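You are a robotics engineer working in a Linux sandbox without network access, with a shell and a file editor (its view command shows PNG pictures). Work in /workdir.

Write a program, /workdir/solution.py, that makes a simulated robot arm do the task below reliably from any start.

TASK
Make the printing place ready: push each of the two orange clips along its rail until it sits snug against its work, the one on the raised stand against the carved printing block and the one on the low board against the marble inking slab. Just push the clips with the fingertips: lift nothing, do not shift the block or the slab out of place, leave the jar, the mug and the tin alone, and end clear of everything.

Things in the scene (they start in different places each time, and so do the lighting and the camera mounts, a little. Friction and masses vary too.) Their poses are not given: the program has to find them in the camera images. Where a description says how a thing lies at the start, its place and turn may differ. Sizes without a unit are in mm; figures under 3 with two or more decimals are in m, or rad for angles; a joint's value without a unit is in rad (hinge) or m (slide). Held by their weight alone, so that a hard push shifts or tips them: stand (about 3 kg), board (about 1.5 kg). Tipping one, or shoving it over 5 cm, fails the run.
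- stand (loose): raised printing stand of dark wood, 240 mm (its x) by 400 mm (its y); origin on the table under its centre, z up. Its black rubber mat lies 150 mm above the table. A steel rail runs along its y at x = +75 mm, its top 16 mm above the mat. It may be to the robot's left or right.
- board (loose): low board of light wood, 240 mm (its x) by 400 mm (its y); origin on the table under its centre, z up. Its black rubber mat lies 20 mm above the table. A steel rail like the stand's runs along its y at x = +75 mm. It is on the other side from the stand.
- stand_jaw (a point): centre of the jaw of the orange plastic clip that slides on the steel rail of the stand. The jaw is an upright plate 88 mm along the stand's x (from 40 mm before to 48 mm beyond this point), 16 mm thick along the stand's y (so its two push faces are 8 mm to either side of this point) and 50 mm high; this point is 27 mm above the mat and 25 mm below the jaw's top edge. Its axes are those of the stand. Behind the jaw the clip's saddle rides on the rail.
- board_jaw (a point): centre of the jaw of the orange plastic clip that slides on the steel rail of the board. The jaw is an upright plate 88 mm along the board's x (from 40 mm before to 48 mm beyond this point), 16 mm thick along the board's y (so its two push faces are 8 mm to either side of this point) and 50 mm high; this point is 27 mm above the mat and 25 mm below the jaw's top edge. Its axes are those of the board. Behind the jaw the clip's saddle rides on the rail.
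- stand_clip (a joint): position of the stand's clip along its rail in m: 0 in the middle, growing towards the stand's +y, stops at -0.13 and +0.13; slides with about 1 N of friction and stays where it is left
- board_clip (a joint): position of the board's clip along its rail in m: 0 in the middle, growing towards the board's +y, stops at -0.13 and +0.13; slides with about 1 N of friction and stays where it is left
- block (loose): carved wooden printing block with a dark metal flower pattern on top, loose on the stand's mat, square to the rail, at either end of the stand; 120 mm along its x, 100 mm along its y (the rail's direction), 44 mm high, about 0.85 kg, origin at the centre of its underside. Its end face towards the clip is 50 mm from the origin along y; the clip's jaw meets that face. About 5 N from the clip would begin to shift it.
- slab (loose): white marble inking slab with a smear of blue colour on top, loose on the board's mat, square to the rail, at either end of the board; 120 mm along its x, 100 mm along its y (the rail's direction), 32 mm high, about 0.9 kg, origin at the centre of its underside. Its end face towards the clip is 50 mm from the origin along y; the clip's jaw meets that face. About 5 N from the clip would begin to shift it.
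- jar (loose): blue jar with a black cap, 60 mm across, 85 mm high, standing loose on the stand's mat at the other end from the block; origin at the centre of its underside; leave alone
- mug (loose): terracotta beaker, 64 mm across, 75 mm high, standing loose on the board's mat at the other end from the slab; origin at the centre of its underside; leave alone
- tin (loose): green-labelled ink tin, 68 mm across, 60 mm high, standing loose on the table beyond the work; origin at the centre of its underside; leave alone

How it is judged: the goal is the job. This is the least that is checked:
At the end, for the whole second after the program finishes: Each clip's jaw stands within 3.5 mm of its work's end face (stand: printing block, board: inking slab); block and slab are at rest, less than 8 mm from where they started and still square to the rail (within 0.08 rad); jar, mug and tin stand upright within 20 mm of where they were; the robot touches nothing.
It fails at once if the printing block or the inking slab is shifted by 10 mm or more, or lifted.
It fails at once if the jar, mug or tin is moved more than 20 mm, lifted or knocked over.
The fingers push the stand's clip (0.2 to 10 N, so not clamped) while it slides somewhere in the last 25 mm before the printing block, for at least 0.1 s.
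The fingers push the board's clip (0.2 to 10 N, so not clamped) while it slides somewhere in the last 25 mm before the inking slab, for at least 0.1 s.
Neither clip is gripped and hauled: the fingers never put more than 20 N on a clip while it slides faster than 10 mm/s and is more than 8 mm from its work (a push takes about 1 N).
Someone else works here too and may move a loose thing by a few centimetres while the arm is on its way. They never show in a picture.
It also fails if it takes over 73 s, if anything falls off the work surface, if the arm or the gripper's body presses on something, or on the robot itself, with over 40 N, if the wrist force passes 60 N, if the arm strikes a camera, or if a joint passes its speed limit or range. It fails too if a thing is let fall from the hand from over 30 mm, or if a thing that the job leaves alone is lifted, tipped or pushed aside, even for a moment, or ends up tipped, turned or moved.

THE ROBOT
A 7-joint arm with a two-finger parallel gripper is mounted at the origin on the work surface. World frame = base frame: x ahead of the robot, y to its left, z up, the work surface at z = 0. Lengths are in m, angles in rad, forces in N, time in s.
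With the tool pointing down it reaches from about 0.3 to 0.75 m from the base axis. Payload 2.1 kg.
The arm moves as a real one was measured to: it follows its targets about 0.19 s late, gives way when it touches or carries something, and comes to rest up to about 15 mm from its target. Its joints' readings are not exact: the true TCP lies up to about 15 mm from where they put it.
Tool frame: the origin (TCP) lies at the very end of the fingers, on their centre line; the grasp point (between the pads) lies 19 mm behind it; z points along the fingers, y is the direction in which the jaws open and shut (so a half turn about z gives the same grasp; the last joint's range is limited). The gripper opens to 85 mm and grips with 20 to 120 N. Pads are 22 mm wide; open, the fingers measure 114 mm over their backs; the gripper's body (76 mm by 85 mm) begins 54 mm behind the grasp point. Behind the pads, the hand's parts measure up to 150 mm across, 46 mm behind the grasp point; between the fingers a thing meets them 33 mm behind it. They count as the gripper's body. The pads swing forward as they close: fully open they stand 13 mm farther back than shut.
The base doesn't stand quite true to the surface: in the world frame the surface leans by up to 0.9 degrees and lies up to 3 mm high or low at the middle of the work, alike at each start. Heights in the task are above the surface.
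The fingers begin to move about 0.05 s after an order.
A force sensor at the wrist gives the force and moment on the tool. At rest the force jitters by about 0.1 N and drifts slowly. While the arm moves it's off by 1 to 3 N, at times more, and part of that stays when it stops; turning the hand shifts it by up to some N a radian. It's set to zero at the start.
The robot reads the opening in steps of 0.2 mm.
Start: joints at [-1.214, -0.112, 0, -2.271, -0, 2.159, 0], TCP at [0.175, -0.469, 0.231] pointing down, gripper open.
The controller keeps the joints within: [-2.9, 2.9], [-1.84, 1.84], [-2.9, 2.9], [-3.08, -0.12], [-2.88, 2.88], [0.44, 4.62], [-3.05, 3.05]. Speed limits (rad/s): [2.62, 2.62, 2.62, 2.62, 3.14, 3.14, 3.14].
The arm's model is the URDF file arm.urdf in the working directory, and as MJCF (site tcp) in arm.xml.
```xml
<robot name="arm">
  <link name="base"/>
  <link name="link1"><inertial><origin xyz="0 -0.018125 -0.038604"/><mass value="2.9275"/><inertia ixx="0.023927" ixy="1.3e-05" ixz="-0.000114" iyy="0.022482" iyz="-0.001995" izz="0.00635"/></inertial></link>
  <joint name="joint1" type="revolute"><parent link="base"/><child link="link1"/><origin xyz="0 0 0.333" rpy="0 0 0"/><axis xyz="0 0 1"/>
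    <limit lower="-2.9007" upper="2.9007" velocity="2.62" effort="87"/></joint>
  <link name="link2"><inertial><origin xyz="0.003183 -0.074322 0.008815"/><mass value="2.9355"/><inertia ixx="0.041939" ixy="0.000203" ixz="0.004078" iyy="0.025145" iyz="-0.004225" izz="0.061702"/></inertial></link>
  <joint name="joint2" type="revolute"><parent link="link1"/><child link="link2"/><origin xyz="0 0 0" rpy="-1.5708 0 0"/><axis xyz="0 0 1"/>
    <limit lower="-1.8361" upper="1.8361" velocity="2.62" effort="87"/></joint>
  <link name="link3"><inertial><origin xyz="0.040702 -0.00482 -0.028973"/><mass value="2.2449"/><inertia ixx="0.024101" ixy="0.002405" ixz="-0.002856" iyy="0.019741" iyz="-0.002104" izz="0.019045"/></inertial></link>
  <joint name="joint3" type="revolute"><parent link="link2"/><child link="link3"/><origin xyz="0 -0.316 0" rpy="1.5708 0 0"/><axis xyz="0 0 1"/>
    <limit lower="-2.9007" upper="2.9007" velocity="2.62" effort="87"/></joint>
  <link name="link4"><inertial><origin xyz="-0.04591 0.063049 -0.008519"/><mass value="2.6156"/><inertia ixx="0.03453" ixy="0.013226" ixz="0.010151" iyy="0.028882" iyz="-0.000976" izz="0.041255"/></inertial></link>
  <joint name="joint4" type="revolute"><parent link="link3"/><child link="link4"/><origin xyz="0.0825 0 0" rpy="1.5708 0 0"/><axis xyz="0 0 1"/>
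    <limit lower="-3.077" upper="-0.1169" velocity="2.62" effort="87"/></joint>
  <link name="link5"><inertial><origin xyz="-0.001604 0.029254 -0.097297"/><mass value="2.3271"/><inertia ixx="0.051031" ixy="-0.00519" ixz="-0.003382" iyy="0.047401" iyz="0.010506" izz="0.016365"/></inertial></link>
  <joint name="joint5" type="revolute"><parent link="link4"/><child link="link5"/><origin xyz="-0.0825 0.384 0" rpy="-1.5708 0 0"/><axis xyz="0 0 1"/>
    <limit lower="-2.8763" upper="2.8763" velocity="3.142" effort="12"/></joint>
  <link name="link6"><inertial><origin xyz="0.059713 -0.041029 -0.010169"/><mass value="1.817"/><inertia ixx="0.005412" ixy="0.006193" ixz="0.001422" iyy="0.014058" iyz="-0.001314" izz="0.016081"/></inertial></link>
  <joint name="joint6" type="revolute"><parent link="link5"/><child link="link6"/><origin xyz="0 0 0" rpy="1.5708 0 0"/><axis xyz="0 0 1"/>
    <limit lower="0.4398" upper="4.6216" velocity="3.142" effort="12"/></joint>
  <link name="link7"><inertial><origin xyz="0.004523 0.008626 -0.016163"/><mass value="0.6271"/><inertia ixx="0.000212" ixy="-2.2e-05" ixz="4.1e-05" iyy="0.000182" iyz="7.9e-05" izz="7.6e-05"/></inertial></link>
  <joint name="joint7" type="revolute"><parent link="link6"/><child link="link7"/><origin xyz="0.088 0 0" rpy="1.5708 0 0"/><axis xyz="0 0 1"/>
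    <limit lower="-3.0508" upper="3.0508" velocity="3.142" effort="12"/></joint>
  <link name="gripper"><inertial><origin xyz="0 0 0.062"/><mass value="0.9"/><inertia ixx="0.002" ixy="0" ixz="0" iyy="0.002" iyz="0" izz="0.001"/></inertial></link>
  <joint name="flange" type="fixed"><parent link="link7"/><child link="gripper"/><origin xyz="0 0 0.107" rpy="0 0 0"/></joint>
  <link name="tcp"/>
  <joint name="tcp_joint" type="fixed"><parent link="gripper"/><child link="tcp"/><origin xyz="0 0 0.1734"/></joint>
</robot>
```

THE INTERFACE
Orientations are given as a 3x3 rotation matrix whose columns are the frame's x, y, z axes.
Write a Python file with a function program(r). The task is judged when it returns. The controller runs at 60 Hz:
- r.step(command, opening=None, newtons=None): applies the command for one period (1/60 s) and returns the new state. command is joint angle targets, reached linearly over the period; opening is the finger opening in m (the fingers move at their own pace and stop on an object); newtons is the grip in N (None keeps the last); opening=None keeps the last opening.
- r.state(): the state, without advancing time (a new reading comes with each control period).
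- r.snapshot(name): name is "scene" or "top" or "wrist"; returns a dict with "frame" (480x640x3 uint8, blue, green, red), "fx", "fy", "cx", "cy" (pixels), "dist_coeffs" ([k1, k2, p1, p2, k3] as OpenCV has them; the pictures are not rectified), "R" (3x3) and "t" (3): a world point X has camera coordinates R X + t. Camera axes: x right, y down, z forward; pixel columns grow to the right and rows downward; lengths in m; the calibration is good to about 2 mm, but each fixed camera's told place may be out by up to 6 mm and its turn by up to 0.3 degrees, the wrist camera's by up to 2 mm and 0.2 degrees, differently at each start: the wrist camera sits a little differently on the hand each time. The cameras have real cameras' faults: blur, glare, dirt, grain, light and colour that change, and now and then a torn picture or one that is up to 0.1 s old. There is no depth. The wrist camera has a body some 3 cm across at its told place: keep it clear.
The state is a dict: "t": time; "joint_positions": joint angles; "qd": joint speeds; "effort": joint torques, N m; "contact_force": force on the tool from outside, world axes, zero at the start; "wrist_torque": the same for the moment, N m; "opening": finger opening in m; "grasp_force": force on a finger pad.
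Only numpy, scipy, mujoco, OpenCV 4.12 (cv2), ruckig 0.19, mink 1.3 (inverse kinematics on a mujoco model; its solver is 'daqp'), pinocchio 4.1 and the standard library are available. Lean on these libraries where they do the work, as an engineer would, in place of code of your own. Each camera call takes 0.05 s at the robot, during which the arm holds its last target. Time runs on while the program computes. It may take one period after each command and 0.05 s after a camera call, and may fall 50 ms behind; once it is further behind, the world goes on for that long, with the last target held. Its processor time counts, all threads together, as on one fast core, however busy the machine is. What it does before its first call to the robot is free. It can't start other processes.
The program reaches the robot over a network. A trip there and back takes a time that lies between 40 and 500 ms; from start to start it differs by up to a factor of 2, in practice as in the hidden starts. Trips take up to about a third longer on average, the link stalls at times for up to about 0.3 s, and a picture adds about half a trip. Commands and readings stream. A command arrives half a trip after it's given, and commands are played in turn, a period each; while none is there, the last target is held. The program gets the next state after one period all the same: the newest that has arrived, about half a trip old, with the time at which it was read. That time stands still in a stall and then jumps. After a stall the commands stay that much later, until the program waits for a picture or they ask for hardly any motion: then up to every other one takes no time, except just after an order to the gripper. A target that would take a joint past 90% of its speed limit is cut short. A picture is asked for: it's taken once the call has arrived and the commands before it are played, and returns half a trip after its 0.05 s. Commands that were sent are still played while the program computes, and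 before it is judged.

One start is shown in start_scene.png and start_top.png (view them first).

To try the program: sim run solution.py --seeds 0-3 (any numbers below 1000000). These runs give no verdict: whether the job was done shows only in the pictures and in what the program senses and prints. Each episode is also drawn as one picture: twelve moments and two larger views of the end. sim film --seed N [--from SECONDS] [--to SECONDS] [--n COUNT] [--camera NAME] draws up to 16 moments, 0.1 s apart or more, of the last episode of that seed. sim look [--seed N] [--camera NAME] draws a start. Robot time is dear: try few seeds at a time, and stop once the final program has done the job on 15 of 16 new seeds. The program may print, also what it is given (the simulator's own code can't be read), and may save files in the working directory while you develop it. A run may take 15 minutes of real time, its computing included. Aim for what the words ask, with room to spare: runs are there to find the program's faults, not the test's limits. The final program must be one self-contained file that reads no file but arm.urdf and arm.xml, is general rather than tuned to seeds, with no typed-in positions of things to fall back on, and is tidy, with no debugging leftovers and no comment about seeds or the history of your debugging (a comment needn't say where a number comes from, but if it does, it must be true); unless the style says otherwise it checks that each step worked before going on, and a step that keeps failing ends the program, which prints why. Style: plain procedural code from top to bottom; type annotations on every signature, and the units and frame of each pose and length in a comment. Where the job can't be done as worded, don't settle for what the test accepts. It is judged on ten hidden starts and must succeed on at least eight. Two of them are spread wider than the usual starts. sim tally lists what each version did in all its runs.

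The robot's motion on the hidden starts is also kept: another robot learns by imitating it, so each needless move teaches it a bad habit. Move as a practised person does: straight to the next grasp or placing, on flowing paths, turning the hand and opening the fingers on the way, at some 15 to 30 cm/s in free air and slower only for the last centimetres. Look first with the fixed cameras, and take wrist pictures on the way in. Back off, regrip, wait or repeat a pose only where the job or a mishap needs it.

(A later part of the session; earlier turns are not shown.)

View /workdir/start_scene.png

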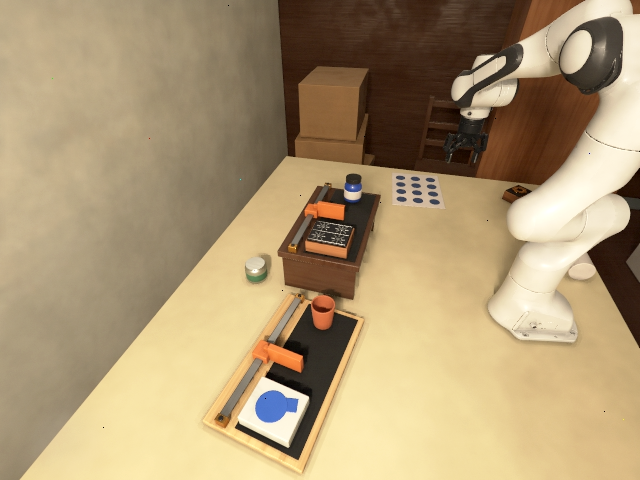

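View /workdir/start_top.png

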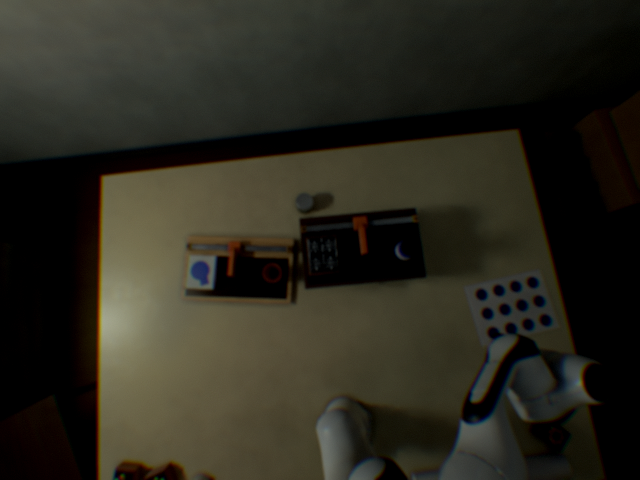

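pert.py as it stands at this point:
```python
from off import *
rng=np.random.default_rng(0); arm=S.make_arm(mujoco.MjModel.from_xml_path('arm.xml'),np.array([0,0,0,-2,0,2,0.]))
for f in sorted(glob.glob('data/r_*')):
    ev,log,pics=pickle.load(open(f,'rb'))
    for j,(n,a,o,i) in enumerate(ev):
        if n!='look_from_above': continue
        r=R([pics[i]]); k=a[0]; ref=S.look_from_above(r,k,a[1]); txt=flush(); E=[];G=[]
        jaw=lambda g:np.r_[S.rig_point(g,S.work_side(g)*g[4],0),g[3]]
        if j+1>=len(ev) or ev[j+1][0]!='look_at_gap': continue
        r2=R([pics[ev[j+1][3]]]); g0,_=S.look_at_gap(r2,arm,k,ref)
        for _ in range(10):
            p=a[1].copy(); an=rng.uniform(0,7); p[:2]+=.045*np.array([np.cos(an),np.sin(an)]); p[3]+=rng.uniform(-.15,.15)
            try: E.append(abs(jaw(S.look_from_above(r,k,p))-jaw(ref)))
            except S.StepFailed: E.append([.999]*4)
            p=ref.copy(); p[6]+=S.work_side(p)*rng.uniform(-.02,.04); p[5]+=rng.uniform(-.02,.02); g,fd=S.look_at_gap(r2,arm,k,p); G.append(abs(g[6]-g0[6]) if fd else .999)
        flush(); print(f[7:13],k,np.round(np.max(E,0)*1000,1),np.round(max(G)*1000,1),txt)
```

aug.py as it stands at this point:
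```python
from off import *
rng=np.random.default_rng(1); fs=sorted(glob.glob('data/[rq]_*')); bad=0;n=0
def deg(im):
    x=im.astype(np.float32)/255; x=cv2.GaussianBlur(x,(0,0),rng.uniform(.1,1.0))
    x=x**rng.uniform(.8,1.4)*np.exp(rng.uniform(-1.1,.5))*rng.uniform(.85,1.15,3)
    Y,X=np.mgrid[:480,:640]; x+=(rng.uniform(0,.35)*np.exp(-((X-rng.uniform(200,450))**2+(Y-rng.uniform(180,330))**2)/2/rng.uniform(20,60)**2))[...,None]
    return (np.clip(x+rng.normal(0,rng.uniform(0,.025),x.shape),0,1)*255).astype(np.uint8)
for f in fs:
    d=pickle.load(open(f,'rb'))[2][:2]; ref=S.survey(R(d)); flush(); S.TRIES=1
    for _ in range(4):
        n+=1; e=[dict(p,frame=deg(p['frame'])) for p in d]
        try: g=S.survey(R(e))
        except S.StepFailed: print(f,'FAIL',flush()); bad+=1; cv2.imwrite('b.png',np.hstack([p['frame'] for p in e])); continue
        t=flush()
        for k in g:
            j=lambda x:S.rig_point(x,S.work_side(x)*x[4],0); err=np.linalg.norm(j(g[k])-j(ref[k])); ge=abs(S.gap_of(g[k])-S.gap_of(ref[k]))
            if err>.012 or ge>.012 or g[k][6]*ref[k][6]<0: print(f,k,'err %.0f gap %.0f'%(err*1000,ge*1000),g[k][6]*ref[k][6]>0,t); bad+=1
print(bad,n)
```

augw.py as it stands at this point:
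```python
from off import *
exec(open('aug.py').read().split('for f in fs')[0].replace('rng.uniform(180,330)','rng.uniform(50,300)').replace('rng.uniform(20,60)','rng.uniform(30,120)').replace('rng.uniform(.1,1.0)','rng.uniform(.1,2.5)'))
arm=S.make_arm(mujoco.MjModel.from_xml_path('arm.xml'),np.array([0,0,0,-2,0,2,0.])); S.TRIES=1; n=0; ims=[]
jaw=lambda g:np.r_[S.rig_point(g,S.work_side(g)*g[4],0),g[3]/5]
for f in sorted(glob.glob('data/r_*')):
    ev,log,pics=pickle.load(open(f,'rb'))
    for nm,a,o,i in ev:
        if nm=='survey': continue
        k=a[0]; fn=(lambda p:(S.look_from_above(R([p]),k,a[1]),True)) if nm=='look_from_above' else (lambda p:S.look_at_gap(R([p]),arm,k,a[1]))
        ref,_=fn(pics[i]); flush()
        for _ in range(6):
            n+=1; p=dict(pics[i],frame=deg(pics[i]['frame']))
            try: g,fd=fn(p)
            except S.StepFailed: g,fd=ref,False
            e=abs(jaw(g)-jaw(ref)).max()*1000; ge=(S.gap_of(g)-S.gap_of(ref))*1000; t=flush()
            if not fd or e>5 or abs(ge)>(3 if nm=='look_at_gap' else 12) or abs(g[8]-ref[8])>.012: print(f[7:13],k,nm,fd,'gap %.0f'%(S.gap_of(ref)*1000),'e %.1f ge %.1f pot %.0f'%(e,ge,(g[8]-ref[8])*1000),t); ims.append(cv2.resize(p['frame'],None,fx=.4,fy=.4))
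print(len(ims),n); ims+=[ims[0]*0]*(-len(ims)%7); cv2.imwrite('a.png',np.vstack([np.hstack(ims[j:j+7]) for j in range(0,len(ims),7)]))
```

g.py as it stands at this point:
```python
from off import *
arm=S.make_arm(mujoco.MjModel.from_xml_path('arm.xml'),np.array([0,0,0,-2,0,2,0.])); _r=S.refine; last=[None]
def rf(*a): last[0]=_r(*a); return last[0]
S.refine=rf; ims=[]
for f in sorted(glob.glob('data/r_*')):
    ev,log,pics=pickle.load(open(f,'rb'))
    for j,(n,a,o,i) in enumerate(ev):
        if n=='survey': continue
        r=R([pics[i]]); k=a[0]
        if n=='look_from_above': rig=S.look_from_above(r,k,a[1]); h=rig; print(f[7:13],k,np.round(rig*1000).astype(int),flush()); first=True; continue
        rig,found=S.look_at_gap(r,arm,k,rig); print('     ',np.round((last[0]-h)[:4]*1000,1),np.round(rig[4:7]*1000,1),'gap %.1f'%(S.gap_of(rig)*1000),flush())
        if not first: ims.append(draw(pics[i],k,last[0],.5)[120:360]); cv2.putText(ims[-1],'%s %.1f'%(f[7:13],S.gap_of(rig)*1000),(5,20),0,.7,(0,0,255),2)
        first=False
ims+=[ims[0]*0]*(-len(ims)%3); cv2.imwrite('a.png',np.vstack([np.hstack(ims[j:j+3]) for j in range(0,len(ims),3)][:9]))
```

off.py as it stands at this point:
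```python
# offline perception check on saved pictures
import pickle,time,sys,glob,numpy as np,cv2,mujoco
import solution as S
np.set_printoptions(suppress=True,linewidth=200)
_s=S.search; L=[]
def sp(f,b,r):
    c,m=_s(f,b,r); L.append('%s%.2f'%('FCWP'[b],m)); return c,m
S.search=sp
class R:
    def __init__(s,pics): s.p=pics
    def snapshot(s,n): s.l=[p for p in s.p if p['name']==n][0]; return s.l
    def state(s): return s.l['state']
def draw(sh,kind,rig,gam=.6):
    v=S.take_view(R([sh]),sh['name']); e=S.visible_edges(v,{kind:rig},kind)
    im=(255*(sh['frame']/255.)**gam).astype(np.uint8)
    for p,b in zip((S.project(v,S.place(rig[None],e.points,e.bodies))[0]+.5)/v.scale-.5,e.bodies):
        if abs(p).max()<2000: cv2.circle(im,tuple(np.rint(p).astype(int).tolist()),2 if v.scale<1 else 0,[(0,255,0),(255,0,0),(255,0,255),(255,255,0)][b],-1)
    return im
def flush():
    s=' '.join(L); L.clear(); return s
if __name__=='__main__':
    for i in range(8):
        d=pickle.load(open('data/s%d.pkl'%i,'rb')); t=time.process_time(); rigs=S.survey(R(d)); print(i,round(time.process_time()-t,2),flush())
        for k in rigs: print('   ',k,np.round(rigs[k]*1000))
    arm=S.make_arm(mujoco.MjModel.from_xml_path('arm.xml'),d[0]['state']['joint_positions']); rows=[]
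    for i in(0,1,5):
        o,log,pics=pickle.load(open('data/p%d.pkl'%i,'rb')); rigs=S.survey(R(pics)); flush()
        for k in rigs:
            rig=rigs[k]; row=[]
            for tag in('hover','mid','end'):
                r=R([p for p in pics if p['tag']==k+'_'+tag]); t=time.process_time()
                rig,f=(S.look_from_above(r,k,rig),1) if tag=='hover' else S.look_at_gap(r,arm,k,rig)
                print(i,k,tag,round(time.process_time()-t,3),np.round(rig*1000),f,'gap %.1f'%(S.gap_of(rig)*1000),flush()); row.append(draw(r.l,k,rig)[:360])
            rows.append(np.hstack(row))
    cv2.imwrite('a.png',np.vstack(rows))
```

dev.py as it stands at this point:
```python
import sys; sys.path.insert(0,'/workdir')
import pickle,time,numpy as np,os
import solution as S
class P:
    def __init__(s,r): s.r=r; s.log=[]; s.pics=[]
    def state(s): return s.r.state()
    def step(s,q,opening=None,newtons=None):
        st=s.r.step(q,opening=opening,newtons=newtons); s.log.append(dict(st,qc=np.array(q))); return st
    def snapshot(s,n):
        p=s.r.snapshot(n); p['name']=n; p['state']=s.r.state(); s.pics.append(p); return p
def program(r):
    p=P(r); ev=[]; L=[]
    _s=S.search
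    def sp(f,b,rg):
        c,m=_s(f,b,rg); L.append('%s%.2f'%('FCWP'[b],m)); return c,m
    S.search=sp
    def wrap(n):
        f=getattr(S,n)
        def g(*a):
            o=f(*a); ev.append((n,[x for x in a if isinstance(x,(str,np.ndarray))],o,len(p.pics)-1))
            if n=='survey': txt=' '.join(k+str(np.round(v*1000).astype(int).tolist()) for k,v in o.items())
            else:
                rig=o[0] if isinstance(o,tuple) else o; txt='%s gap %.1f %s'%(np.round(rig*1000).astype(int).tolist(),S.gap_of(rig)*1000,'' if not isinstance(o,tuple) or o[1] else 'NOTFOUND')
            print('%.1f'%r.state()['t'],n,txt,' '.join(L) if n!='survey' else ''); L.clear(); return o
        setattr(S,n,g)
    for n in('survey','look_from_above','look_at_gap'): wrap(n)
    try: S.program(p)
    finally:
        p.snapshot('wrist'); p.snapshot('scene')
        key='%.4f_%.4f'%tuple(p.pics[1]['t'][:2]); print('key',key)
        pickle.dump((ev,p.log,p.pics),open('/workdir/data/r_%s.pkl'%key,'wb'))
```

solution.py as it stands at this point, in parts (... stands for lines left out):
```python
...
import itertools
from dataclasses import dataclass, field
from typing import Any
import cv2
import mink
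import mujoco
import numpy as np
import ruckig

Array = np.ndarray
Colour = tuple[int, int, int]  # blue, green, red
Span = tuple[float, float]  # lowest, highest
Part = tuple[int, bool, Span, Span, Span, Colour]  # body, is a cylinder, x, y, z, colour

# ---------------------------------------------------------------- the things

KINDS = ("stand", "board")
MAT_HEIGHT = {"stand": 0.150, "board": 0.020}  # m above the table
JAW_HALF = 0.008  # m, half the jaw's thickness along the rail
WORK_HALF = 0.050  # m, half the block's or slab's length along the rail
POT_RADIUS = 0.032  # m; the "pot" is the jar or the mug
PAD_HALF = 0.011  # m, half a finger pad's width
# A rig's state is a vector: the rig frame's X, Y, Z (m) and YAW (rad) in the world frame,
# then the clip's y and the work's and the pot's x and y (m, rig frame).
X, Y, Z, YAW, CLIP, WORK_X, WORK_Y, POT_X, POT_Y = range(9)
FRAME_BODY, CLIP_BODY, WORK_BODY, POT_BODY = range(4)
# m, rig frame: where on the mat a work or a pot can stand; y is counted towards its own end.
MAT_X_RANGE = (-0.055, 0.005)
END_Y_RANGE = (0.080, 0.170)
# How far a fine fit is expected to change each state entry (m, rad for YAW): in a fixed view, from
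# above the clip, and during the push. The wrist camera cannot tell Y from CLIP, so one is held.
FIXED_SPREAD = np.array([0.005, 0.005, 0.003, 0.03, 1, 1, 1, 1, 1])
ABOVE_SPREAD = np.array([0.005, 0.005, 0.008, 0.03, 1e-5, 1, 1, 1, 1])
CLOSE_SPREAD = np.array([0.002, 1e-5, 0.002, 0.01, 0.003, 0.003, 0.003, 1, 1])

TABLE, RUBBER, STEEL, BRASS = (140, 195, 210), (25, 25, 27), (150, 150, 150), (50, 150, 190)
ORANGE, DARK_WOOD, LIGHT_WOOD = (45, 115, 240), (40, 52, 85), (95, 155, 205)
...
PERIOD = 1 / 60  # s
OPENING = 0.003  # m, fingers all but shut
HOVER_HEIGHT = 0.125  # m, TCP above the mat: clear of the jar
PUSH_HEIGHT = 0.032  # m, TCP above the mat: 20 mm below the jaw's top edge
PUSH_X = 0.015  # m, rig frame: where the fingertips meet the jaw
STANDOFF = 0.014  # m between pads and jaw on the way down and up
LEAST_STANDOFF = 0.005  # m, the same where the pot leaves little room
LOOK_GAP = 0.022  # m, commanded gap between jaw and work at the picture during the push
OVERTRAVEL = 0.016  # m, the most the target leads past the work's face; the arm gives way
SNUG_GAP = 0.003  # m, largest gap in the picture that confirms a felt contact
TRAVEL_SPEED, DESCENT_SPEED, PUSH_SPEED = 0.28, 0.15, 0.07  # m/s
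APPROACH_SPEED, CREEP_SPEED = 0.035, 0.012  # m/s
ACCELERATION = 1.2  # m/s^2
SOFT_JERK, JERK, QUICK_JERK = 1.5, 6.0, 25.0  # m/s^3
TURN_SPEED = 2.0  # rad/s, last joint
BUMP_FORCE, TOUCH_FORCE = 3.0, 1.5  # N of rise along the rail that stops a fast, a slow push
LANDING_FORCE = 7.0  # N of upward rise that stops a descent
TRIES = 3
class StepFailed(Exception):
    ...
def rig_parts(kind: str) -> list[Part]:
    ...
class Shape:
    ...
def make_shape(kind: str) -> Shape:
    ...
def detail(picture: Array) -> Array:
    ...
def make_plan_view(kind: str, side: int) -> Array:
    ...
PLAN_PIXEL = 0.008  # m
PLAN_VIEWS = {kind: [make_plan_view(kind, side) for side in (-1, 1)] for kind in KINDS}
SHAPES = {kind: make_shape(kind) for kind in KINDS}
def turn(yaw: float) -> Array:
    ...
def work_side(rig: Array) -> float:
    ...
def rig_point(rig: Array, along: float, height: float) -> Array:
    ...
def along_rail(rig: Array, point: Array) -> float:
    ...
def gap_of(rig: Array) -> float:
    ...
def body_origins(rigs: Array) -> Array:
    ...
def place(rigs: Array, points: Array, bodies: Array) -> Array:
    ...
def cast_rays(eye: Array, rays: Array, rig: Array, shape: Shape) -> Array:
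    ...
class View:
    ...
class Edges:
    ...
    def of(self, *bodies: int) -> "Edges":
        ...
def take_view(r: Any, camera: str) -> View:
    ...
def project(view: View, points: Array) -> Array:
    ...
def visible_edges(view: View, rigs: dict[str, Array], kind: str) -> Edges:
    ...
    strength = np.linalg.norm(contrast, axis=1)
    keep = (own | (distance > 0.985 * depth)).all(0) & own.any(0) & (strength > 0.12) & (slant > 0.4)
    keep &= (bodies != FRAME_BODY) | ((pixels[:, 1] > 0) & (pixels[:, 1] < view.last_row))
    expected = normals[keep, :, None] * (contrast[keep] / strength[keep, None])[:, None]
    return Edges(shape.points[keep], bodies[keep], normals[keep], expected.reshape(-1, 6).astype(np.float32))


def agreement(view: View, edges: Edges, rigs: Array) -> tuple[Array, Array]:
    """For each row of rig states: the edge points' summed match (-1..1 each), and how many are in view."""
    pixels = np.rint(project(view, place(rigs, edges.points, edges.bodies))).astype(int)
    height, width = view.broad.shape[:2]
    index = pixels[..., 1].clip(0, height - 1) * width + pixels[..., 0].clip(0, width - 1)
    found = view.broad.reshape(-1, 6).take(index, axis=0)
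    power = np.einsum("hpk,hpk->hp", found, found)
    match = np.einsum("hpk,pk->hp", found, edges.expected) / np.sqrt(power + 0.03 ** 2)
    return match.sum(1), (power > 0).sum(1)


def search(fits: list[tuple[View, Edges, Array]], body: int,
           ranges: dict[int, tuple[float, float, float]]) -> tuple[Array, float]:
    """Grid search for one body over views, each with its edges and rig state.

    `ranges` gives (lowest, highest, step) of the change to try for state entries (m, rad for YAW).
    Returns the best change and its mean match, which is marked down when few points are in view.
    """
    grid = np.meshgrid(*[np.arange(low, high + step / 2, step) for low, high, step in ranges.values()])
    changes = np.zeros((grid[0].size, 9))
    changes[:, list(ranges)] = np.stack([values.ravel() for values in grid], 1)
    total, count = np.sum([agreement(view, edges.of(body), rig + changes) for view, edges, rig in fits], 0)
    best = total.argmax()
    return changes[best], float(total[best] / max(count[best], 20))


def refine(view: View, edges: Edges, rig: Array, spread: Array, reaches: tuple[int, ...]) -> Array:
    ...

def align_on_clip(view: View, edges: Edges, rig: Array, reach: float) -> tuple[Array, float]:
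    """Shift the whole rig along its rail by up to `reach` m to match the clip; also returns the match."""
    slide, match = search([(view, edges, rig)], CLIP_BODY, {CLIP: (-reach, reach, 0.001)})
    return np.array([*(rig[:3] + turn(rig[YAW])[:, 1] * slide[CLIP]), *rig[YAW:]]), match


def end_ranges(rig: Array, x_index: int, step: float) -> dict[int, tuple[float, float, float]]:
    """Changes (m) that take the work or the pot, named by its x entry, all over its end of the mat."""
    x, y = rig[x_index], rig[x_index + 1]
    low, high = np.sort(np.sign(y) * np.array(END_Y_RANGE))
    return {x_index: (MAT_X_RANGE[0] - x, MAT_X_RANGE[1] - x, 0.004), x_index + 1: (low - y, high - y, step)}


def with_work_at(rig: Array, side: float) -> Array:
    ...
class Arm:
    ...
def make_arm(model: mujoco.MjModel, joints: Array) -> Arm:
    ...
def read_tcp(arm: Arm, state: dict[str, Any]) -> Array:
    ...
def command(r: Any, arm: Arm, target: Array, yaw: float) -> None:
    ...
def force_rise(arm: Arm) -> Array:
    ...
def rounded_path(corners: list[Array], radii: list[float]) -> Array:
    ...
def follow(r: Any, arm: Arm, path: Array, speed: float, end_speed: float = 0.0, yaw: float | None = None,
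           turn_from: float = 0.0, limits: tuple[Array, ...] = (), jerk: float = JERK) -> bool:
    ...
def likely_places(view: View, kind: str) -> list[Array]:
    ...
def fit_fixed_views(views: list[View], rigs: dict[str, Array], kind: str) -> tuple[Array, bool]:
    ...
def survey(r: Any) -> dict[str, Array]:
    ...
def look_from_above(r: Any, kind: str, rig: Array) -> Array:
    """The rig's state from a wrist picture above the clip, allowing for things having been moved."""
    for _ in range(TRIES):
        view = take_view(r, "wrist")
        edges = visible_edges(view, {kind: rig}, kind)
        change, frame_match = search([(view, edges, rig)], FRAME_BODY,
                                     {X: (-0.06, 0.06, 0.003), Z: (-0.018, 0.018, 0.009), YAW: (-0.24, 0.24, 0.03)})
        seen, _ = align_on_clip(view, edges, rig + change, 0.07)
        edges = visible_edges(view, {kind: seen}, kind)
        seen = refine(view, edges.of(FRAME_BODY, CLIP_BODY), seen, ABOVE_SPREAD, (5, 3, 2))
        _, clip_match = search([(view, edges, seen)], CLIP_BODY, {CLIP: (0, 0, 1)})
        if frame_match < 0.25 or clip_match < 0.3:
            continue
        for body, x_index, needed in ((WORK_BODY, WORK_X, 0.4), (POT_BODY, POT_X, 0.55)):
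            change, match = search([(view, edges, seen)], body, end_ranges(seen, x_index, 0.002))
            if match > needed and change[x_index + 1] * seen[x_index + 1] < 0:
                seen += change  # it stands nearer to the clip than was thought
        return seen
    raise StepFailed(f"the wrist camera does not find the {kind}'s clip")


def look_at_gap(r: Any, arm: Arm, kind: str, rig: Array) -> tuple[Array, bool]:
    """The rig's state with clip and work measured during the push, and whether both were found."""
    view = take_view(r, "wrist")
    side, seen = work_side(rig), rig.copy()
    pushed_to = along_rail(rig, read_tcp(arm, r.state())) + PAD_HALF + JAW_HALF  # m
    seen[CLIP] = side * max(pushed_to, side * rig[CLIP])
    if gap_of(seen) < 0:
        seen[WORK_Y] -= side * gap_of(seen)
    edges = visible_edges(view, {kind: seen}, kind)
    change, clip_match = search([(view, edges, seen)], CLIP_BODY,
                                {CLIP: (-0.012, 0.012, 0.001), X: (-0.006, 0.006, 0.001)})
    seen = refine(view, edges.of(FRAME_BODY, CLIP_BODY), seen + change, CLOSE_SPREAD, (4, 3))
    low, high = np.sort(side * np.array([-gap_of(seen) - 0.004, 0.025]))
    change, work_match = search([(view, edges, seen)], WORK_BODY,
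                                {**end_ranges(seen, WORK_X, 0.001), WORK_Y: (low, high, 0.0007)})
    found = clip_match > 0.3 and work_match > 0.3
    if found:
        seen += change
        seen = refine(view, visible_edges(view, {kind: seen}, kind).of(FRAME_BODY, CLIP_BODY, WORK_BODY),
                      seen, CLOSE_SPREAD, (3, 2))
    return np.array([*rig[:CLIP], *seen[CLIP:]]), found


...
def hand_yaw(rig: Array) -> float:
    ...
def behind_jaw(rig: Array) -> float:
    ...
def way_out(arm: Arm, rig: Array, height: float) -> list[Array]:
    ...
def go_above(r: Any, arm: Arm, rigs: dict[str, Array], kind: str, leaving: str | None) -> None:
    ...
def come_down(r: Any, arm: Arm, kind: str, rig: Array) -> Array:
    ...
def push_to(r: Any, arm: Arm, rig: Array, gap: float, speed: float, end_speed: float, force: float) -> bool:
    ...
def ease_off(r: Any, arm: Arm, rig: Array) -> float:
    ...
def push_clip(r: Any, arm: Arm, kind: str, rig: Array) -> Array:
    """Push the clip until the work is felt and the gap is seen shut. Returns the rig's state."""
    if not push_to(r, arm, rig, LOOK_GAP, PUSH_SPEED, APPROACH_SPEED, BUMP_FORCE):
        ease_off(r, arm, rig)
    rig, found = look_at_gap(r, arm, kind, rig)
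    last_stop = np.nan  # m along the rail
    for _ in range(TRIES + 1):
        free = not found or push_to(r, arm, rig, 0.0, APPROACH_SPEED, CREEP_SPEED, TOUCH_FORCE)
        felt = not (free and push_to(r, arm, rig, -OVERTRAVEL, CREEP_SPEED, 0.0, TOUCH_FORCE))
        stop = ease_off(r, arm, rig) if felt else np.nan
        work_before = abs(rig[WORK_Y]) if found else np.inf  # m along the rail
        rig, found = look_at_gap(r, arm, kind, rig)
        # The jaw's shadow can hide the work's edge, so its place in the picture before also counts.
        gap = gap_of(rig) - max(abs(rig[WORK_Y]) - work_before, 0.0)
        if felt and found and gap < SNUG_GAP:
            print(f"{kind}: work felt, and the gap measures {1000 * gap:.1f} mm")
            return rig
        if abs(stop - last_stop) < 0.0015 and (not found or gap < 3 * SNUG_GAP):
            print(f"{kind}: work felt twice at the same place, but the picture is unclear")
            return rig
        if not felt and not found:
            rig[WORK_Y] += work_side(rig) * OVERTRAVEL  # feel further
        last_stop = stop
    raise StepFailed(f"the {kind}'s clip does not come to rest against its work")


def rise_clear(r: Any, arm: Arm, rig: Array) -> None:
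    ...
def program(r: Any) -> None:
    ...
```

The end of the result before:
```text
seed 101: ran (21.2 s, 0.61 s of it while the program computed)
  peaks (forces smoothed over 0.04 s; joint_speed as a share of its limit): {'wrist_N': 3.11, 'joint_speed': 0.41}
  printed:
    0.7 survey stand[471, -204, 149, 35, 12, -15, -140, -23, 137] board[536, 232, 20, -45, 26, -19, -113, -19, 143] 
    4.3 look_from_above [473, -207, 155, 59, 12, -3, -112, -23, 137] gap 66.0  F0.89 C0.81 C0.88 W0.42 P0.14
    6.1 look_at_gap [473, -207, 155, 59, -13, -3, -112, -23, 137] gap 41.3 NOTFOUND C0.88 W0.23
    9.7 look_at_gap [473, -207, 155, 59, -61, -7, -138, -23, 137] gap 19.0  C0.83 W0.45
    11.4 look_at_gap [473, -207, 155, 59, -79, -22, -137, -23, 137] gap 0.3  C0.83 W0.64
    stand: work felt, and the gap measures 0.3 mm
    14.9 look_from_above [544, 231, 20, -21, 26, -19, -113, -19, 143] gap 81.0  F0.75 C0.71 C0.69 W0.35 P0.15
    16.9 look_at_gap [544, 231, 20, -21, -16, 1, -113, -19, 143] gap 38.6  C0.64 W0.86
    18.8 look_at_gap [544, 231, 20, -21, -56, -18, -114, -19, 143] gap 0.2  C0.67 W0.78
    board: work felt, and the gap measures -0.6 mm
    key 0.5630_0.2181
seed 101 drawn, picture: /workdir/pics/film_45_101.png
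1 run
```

```bash
cd /workdir; export OMP_NUM_THREADS=1; cat > sep.py <<'E'
from off import *
exec(open('aug.py').read().split('for f in fs')[0].replace('rng.uniform(180,330)','rng.uniform(50,300)').replace('rng.uniform(20,60)','rng.uniform(30,120)').replace('rng.uniform(.1,1.0)','rng.uniform(.1,2.)'))
arm=S.make_arm(mujoco.MjModel.from_xml_path('arm.xml'),np.array([0,0,0,-2,0,2,0.])); _r=S.refine; last=[None]
def rf(*a): last[0]=_r(*a); return last[0]
S.refine=rf; out={}
def G(v,e,rigs):
    px=np.rint(S.project(v,S.place(rigs,e.points,e.bodies))).astype(int); return v.broad[px[...,1].clip(0,239),px[...,0].clip(0,319)]
for f in sorted(glob.glob('data/r_*')):
    ev,log,pics=pickle.load(open(f,'rb'))
    for nm,a,o,i in ev[1:]:
      k=a[0]; truth=[e for e in ev[1:] if e[1][0]==k][-1][2][0]; sd=S.work_side(truth)
      for rep in range(3):
        p=pics[i] if rep==0 else dict(pics[i],frame=deg(pics[i]['frame'])); pr=a[1].copy(); pr[5:7]=truth[5:7]
        try: S.look_from_above(R([p]),k,pr) if nm=='look_from_above' else S.look_at_gap(R([p]),arm,k,pr)
        except S.StepFailed: continue
        rig=last[0].copy(); rig[5:7]=truth[5:7]; v=S.take_view(R([p]),'wrist'); E=S.visible_edges(v,{k:rig},k); gap=S.gap_of(rig)
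        g=G(v,E.of(1),rig[None])[0]; ref=np.percentile(np.linalg.norm(g,axis=1),75)
        dx,dy=np.meshgrid(np.arange(-.055,.005,.004)-rig[5],np.arange(-gap-.004,.02,.001)); H=np.tile(rig,(dx.size,1)); H[:,5]+=dx.ravel(); H[:,6]+=sd*dy.ravel(); dy=dy.ravel()
        e=E.of(2); g=G(v,e,H); pw=(g*g).sum(-1); dot=(g*e.expected).sum(-1); cross=abs(e.normals[:,1])>.8
        for name,eps,m in[('all.03',.03,cross|True),('x.03',.03,cross),('x.5ref',.5*ref,cross),('x1ref',ref,cross),('all.5',.5*ref,cross|True)]:
            tot=(dot/np.sqrt(pw+eps**2))[:,m].sum(1); cnt=np.maximum((pw>0)[:,m].sum(1),12 if name[0]=='x' else 20); sc=tot/cnt
            d=out.setdefault((k,nm[5:9],name),([],[])); T=abs(dy)<.005; F=dy<-.012
            if gap<(.06 if nm=='look_from_above' else .05): d[0].append(sc[T][tot[T].argmax()])
            if F.any(): d[1].append(sc[F].max())
for k in sorted(out): t,f=out[k]; print(k,'true',len(t),np.round(np.percentile(t,[0,5,50]),2),'false',len(f),np.round(np.percentile(f,[50,95,100]),2))
E
python sep.py
```

```text
('board', 'at_g', 'all.03') true 72 [0.47 0.7  0.86] false 42 [0.32 0.54 0.6 ]
('board', 'at_g', 'all.5') true 72 [0.52 0.63 0.81] false 42 [0.23 0.36 0.44]
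('board', 'at_g', 'x.03') true 72 [0.29 0.56 0.83] false 42 [0.18 0.57 0.59]
('board', 'at_g', 'x.5ref') true 72 [0.35 0.46 0.8 ] false 42 [0.11 0.36 0.43]
('board', 'at_g', 'x1ref') true 72 [0.22 0.28 0.71] false 42 [0.07 0.21 0.27]
('board', 'from', 'all.03') true 6 [0.88 0.88 0.94] false 33 [0.34 0.58 0.59]
('board', 'from', 'all.5') true 6 [0.82 0.83 0.89] false 33 [0.19 0.34 0.43]
('board', 'from', 'x.03') true 6 [0.98 0.98 0.99] false 33 [0.35 0.63 0.66]
('board', 'from', 'x.5ref') true 6 [0.93 0.94 0.95] false 33 [0.16 0.35 0.44]
('board', 'from', 'x1ref') true 6 [0.81 0.82 0.87] false 33 [0.08 0.21 0.26]
('stand', 'at_g', 'all.03') true 66 [0.52 0.56 0.73] false 36 [0.17 0.24 0.26]
('stand', 'at_g', 'all.5') true 66 [0.43 0.45 0.58] false 36 [0.12 0.21 0.24]
('stand', 'at_g', 'x.03') true 66 [0.48 0.52 0.69] false 36 [0.13 0.17 0.28]
('stand', 'at_g', 'x.5ref') true 66 [0.42 0.43 0.58] false 36 [0.1  0.13 0.14]
('stand', 'at_g', 'x1ref') true 66 [0.3  0.32 0.43] false 36 [0.07 0.1  0.1 ]
('stand', 'from', 'all.03') true 3 [0.53 0.54 0.57] false 33 [0.1  0.34 0.42]
('stand', 'from', 'all.5') true 3 [0.37 0.37 0.37] false 33 [0.05 0.2  0.26]
('stand', 'from', 'x.03') true 3 [0.55 0.55 0.58] false 33 [0.1  0.35 0.43]
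('stand', 'from', 'x.5ref') true 3 [0.38 0.38 0.38] false 33 [0.06 0.2  0.26]
('stand', 'from', 'x1ref') true 3 [0.24 0.24 0.25] false 33 [0.04 0.11 0.15]
```

```bash
cd /workdir; export OMP_NUM_THREADS=1; python - <<'E'
s=open('solution.py').read()
a=s.index('def agreement'); b=s.index('    """Grid search for one body')
s=s[:a]+'''def gradients_at(view: View, edges: Edges, rigs: Array) -> Array:
    """The broad gradient at each edge point, for each row of rig states; zero out of view."""
    pixels = np.rint(project(view, place(rigs, edges.points, edges.bodies))).astype(int)
    height, width = view.broad.shape[:2]
    index = pixels[..., 1].clip(0, height - 1) * width + pixels[..., 0].clip(0, width - 1)
    return view.broad.reshape(-1, 6).take(index, axis=0)


def agreement(view: View, edges: Edges, rigs: Array, faint: float) -> tuple[Array, Array]:
    """For each row of rig states: the edge points' summed match (-1..1 each), and how many are in view."""
    found = gradients_at(view, edges, rigs)
    power = np.einsum("hpk,hpk->hp", found, found)
    match = np.einsum("hpk,pk->hp", found, edges.expected) / np.sqrt(power + faint ** 2)
    return match.sum(1), (power > 0).sum(1)


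def search(fits: list[tuple[View, Edges, Array]], body: int, ranges: Ranges,
           faint: float = 0.03) -> tuple[Array, float]:
'''+s[b:]
s=s.replace('''    `ranges` gives (lowest, highest, step) of the change to try for state entries (m, rad for YAW).
    Returns the best change and its mean match, which is marked down when few points are in view.
''','''    Gradients weaker than `faint` count for little. Returns the best change of the state and its
    mean match, which is marked down when few points are in view.
''')
s=s.replace("    total, count = np.sum([agreement(view, edges.of(body), rig + changes) for view, edges, rig in fits], 0)","    total, count = np.sum([agreement(view, edges.of(body), rig + changes, faint) for view, edges, rig in fits], 0)")
s=s.replace("-> dict[int, tuple[float, float, float]]:","-> Ranges:")
s=s.replace("x, y, z, colour\n","x, y, z, colour\nRanges = dict[int, tuple[float, float, float]]  # state entry: lowest, highest, step of a change (m or rad)\n")
s=s.replace('''def end_ranges(''','''def find_work(view: View, edges: Edges, rig: Array, kind: str, ranges: Ranges) -> tuple[Array, bool]:
    """The change of state that best matches the work in a wrist view, and whether it is really there.

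    Edges much fainter than the clip's are discounted: those are shadows on the mat.
    """
    clip_strength = np.percentile(np.linalg.norm(gradients_at(view, edges.of(CLIP_BODY), rig[None]), axis=-1), 75)
    change, match = search([(view, edges, rig)], WORK_BODY, ranges, faint=max(clip_strength / 2, 0.01))
    return change, match > LEAST_WORK_MATCH[kind]


def end_ranges(''')
s=s.replace("# How far a fine fit","LEAST_WORK_MATCH = {\"stand\": 0.33, \"board\": 0.5}  # the block's edges are fainter than the slab's\n# How far a fine fit")
a=s.index("        for body, x_index, needed in"); b=s.index("        return seen\n")
s=s[:a]+'''        # Work and pot are in view only if near the clip, so only a nearer place is taken over.
        change, found = find_work(view, edges, seen, kind, end_ranges(seen, WORK_X, 0.002))
        if found and change[WORK_Y] * seen[WORK_Y] < 0:
            seen += change
        change, match = search([(view, edges, seen)], POT_BODY, end_ranges(seen, POT_X, 0.002))
        if match > 0.55 and change[POT_Y] * seen[POT_Y] < 0:
            seen += change
'''+s[b:]
s=s.replace('''    change, work_match = search([(view, edges, seen)], WORK_BODY,
                                {**end_ranges(seen, WORK_X, 0.001), WORK_Y: (low, high, 0.0007)})
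    found = clip_match > 0.3 and work_match > 0.3
''','''    change, found = find_work(view, edges, seen, kind, {**end_ranges(seen, WORK_X, 0.001), WORK_Y: (low, high, 0.0007)})
    found = found and clip_match > 0.25
''')
open('solution.py','w').write(s)
for f in('off.py','dev.py'):
    t=open(f).read().replace('def sp(f,b,r):','def sp(f,b,r,**k):').replace('_s(f,b,r)','_s(f,b,r,**k)').replace('def sp(f,b,rg):','def sp(f,b,rg,**k):').replace('_s(f,b,rg)','_s(f,b,rg,**k)'); open(f,'w').write(t)
E
awk 'length>120{print FNR": "length}' solution.py; python g.py | grep -A6 -E "0.5773|0.5630"; python augw.py; python pert.py | cut -c1-50
```

```text
0.5630 stand [ 473 -207  155   59   12  -15 -140  -23  137] F0.89 C0.81 C0.88 W0.22 P0.14
      [-0.2 -0.   1.4 -6.3] [ -12.8  -14.3 -128.3] gap 57.5 C0.88 W0.39
      [-2.3 -0.   1.9  1.1] [ -60.5  -21.7 -137.6] gap 19.0 C0.83 W0.54
      [-3.  -0.   2.2 -0.8] [ -78.7  -21.6 -136.9] gap 0.2 C0.85 W0.51
0.5630 board [ 544  231   20  -21   26  -19 -113  -19  143] F0.75 C0.71 C0.69 W0.15 P0.15
      [-3.4 -0.   3.3 -2.5] [ -16.5    0.5 -113. ] gap 38.6 C0.64 W0.80
      [-4.2 -0.   3.4 -2.8] [ -55.6  -18.1 -113.9] gap 0.3 C0.67 W0.64
0.5654 board [ 571 -287   27  -32  -14  -15 -128  -23  119] F0.73 C0.64 C0.53 W0.89 P0.03
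      [-0.3 -0.   2.1  1.5] [ -31.1  -14.7 -126.6] gap 37.5 C0.64 W0.94
      [-4.2 -0.   0.4  0.5] [ -67.4  -12.2 -126.4] gap 1.0 C0.45 W0.77
0.5654 stand [ 530  184  151  -23    4  -31 -120  -27  113] F0.89 C0.88 C0.90 W0.75 P0.15
--
0.5773 stand [ 545 -198  156  120   16  -31 -125  -19  125] F0.83 C0.89 C0.90 W0.02 P0.22
      [-1.4 -0.   1.2 -1.3] [ -28.6  -31.5 -122.7] gap 36.0 C0.88 W0.70
      [-2.7 -0.   1.7 -3.3] [ -63.2  -31.6 -121.3] gap 0.1 C0.89 W0.61
0.5773 board [ 567  249   21  163   14  -23 -119  -15  122] F0.73 C0.68 C0.62 W0.39 P0.06
      [-1.6 -0.   2.5 -0.8] [  10.6  -23.  -119. ] gap 71.6 C0.58 W0.32
      [-2.2 -0.   2.3 -1.7] [   3.3    0.4 -119.6] gap 64.9 C0.56 W0.60
      [-2.5 -0.   2.5  1.6] [ -17.4   -7.  -118.9] gap 43.4 C0.57 W0.72
      [-2.9 -0.   2.8  1.9] [ -38.6   -2.6 -117.9] gap 21.3 C0.58 W0.65
      [-3.9 -0.   2.8  1.1] [ -60.7  -25.1 -121.4] gap 2.7 C0.52 W0.54
0.5805 board [ 476 -325   23  143   -8  -31 -119  -15  116] F0.76 C0.70 C0.68 W0.90 P0.14
0.5604 board look_at_gap True gap -2 e 1.1 ge 4.7 pot 0 C0.54 W0.76
0.5620 board look_at_gap True gap 46 e 0.2 ge 3.0 pot 0 C0.60 W0.86
0.5620 board look_at_gap True gap 46 e 0.1 ge 3.1 pot 0 C0.61 W0.84
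0.5630 stand look_at_gap False gap 41 e 0.1 ge 0.1 pot 0 C0.84 W0.25
0.5630 stand look_at_gap False gap 41 e 0.1 ge 0.1 pot 0 C0.77 W0.25
0.5630 stand look_at_gap False gap 41 e 0.3 ge 0.3 pot 0 C0.87 W0.18
0.5630 stand look_at_gap False gap 41 e 0.3 ge 0.3 pot 0 C0.81 W0.21
0.5630 stand look_at_gap False gap 41 e 0.1 ge 0.1 pot 0 C0.86 W0.23
0.5630 stand look_at_gap False gap 41 e 0.3 ge 0.3 pot 0 C0.78 W0.19
0.5681 board look_at_gap False gap 0 e 0.1 ge 0.1 pot 0 C0.52 W0.37
0.5681 board look_at_gap False gap 0 e 0.1 ge 0.1 pot 0 C0.44 W0.39
0.5681 board look_at_gap False gap 0 e 0.1 ge 0.1 pot 0 C0.51 W0.26
0.5681 board look_at_gap False gap 0 e 0.0 ge -0.0 pot 0 C0.57 W0.37
0.5681 board look_at_gap False gap 0 e 0.1 ge 0.1 pot 0 C0.48 W0.31
0.5681 board look_at_gap False gap 0 e 0.1 ge 0.1 pot 0 C0.57 W0.41
0.5681 board look_at_gap False gap 4 e 0.7 ge 0.0 pot 0 C0.32 W0.44
0.5773 board look_at_gap False gap 35 e 0.3 ge 0.3 pot 0 C0.54 W0.18
0.5773 board look_at_gap False gap 35 e 0.2 ge 0.2 pot 0 C0.55 W0.22
0.5773 board look_at_gap False gap 35 e 0.3 ge 0.3 pot 0 C0.54 W0.17
0.5773 board look_at_gap False gap 35 e 0.3 ge 0.3 pot 0 C0.44 W0.22
0.5773 board look_at_gap False gap 35 e 0.1 ge 0.1 pot 0 C0.57 W0.25
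0.5773 board look_at_gap False gap 35 e 0.3 ge 0.3 pot 0 C0.51 W0.28
0.5773 board look_at_gap False gap 4 e 0.8 ge -0.8 pot 0 C0.37 W0.39
0.5773 board look_at_gap False gap 4 e 0.0 ge 0.0 pot 0 C0.39 W0.38
0.5773 board look_at_gap False gap 4 e 0.5 ge -0.5 pot 0 C0.37 W0.32
0.5773 board look_at_gap False gap 4 e 0.6 ge -0.6 pot 0 C0.38 W0.23
0.5773 board look_at_gap False gap 4 e 0.5 ge -0.5 pot 0 C0.38 W0.20
0.5773 board look_at_gap False gap 4 e 0.7 ge -0.7 pot 0 C0.31 W0.23
0.5773 board look_at_gap False gap 1 e 0.1 ge -0.1 pot 0 C0.49 W0.20
0.5773 board look_at_gap False gap 1 e 0.0 ge -0.0 pot 0 C0.49 W0.15
0.5773 board look_at_gap False gap 1 e 0.2 ge 0.2 pot 0 C0.35 W0.15
0.5773 board look_at_gap False gap 1 e 0.0 ge -0.0 pot 0 C0.50 W0.24
0.5773 board look_at_gap False gap 1 e 0.1 ge 0.1 pot 0 C0.49 W0.18
0.5773 board look_at_gap False gap 1 e 0.0 ge -0.0 pot 0 C0.50 W0.19
34 426
0.5492 board [0.  0.1 0.4 3.4] 0.1 F0.74 C0.71 C0.
0.5492 stand [0.  0.1 0.  2.1] 0.0 F0.93 C0.93 C0.
0.5604 board [0.1 0.4 0.8 7.4] 0.1 F0.79 C0.70 C0.
0.5604 stand [0.  0.1 0.  1.4] 0.0 F0.91 C0.89 C0.
0.5620 stand [0.  0.1 0.1 3.4] 0.0 F0.90 C0.86 C0.
0.5620 board [0.1 0.2 0.6 4.2] 3.0 F0.80 C0.70 C0.
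0.5624 board [0.1 2.  0.6 7.2] 0.0 F0.73 C0.68 C0.
0.5624 stand [0.  0.1 0.1 1.7] 0.0 F0.94 C0.81 C0.
0.5630 stand [0.2 1.7 0.3 4.1] 999.0 F0.89 C0.81 C
0.5630 board [0.2 0.6 0.5 2.8] 0.0 F0.75 C0.71 C0.
0.5654 board [ 0.8  1.4  1.6 10.2] 0.0 F0.73 C0.64
0.5654 stand [0.  0.1 0.1 2.1] 0.0 F0.89 C0.88 C0.
0.5681 stand [0.  0.1 0.  2.5] 0.0 F0.85 C0.86 C0.
0.5681 board [0.9 6.  0.1 3. ] 0.1 F0.68 C0.73 C0.
0.5705 stand [0.1 0.1 0.1 1.9] 0.0 F0.90 C0.84 C0.
0.5705 board [0.  0.1 0.2 2.5] 0.0 F0.81 C0.71 C0.
0.5753 board [0.3 0.6 0.9 4.1] 0.2 F0.74 C0.67 C0.
0.5753 stand [0.  0.1 0.  2.1] 0.0 F0.90 C0.92 C0.
0.5773 stand [0.2 1.1 0.3 1.8] 0.0 F0.83 C0.89 C0.
0.5773 board [0.1 0.4 0.3 3. ] 999.0 F0.73 C0.68 C
0.5805 board [0.4 2.8 0.3 1.2] 0.3 F0.76 C0.70 C0.
0.5805 stand [0.  0.3 0.  1.6] 0.0 F0.91 C0.90 C0.
```

```bash
cd /workdir; python - <<'E'
s=open('solution.py').read()
s=s.replace('''    seen = refine(view, edges.of(FRAME_BODY, CLIP_BODY), seen + change, CLOSE_SPREAD, (4, 3))
''','''    if clip_match < 0.25:
        return seen, False
    seen = refine(view, edges.of(FRAME_BODY, CLIP_BODY), seen + change, CLOSE_SPREAD, (4, 3))
''').replace("    found = found and clip_match > 0.25\n","")
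a=s.index("        work_before = abs("); b=s.index('            print(f"{kind}: work felt, and')
s=s[:a]+'''        # The jaw's shadow can hide the work's edge, so its place in the picture before also counts.
        work_places = [abs(rig[WORK_Y])] if found else []  # m along the rail
        rig, found = look_at_gap(r, arm, kind, rig)
        work_places += [abs(rig[WORK_Y])] if found else []
        gap = min(work_places, default=np.inf) - work_side(rig) * rig[CLIP] - WORK_HALF - JAW_HALF
        if felt and gap < SNUG_GAP:
'''+s[b:]
open('solution.py','w').write(s)
E
sed -n '/^def push_clip/,/^def rise_clear/p' solution.py; sim run solution.py --seeds 200-207
```

```text
def push_clip(r: Any, arm: Arm, kind: str, rig: Array) -> Array:
    """Push the clip until the work is felt and the gap is seen shut. Returns the rig's state."""
    if not push_to(r, arm, rig, LOOK_GAP, PUSH_SPEED, APPROACH_SPEED, BUMP_FORCE):
        ease_off(r, arm, rig)
    rig, found = look_at_gap(r, arm, kind, rig)
    last_stop = np.nan  # m along the rail
    for _ in range(TRIES + 1):
        free = not found or push_to(r, arm, rig, 0.0, APPROACH_SPEED, CREEP_SPEED, TOUCH_FORCE)
        felt = not (free and push_to(r, arm, rig, -OVERTRAVEL, CREEP_SPEED, 0.0, TOUCH_FORCE))
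        stop = ease_off(r, arm, rig) if felt else np.nan
        # The jaw's shadow can hide the work's edge, so its place in the picture before also counts.
        work_places = [abs(rig[WORK_Y])] if found else []  # m along the rail
        rig, found = look_at_gap(r, arm, kind, rig)
        work_places += [abs(rig[WORK_Y])] if found else []
        gap = min(work_places, default=np.inf) - work_side(rig) * rig[CLIP] - WORK_HALF - JAW_HALF
        if felt and gap < SNUG_GAP:
            print(f"{kind}: work felt, and the gap measures {1000 * gap:.1f} mm")
            return rig
        if abs(stop - last_stop) < 0.0015 and (not found or gap < 3 * SNUG_GAP):
            print(f"{kind}: work felt twice at the same place, but the picture is unclear")
            return rig
        if not felt and not found:
            rig[WORK_Y] += work_side(rig) * OVERTRAVEL  # feel further
        last_stop = stop
    raise StepFailed(f"the {kind}'s clip does not come to rest against its work")


def rise_clear(r: Any, arm: Arm, rig: Array) -> None:
seed 200: ran (15.84 s, 0.42 s of it while the program computed)
  peaks (forces smoothed over 0.04 s; joint_speed as a share of its limit): {'wrist_N': 3.13, 'joint_speed': 0.29}
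  printed:
    board: work felt, and the gap measures -0.7 mm
    stand: work felt, and the gap measures 0.4 mm
seed 201: ran (18.63 s, 0.47 s of it while the program computed)
  peaks (forces smoothed over 0.04 s; joint_speed as a share of its limit): {'wrist_N': 3.58, 'joint_speed': 0.66}
  printed:
    board: work felt, and the gap measures 0.3 mm
    stand: work felt, and the gap measures 0.1 mm
seed 202: ran (17.27 s, 0.43 s of it while the program computed)
  peaks (forces smoothed over 0.04 s; joint_speed as a share of its limit): {'wrist_N': 3.1, 'joint_speed': 0.39}
  printed:
    board: work felt, and the gap measures -0.7 mm
    stand: work felt, and the gap measures -0.2 mm
seed 203: ran (16.41 s, 0.41 s of it while the program computed)
  peaks (forces smoothed over 0.04 s; joint_speed as a share of its limit): {'wrist_N': 2.98, 'joint_speed': 0.28}
  printed:
    board: work felt, and the gap measures -1.4 mm
    stand: work felt, and the gap measures 0.1 mm
seed 204: ran (18.5 s, 0.39 s of it while the program computed)
  peaks (forces smoothed over 0.04 s; joint_speed as a share of its limit): {'wrist_N': 3.55, 'joint_speed': 0.66}
  printed:
    board: work felt, and the gap measures -0.5 mm
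    stand: work felt, and the gap measures 0.0 mm
seed 205: ran (17.57 s, 0.37 s of it while the program computed)
  peaks (forces smoothed over 0.04 s; joint_speed as a share of its limit): {'wrist_N': 3.85, 'joint_speed': 0.66}
  printed:
    board: work felt, and the gap measures 0.0 mm
    stand: work felt, and the gap measures 0.1 mm
seed 206: ran (18.87 s, 0.47 s of it while the program computed)
  peaks (forces smoothed over 0.04 s; joint_speed as a share of its limit): {'wrist_N': 3.02, 'joint_speed': 0.66}
  printed:
    board: work felt, and the gap measures 0.8 mm
    stand: work felt, and the gap measures 0.1 mm
seed 207: ran (16.26 s, 0.46 s of it while the program computed)
  peaks (forces smoothed over 0.04 s; joint_speed as a share of its limit): {'wrist_N': 3.41, 'joint_speed': 0.46}
  printed:
    board: work felt, and the gap measures -3.3 mm
    stand: work felt, and the gap measures -0.6 mm
seed 200 drawn, picture: /workdir/pics/film_53_200.png
seed 201 drawn, picture: /workdir/pics/film_53_201.png
seed 202 drawn, picture: /workdir/pics/film_53_202.png
seed 203 drawn, picture: /workdir/pics/film_53_203.png
seed 204 drawn, picture: /workdir/pics/film_53_204.png
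seed 205 drawn, picture: /workdir/pics/film_53_205.png
seed 206 drawn, picture: /workdir/pics/film_53_206.png
seed 207 drawn, picture: /workdir/pics/film_53_207.png
8 run
```

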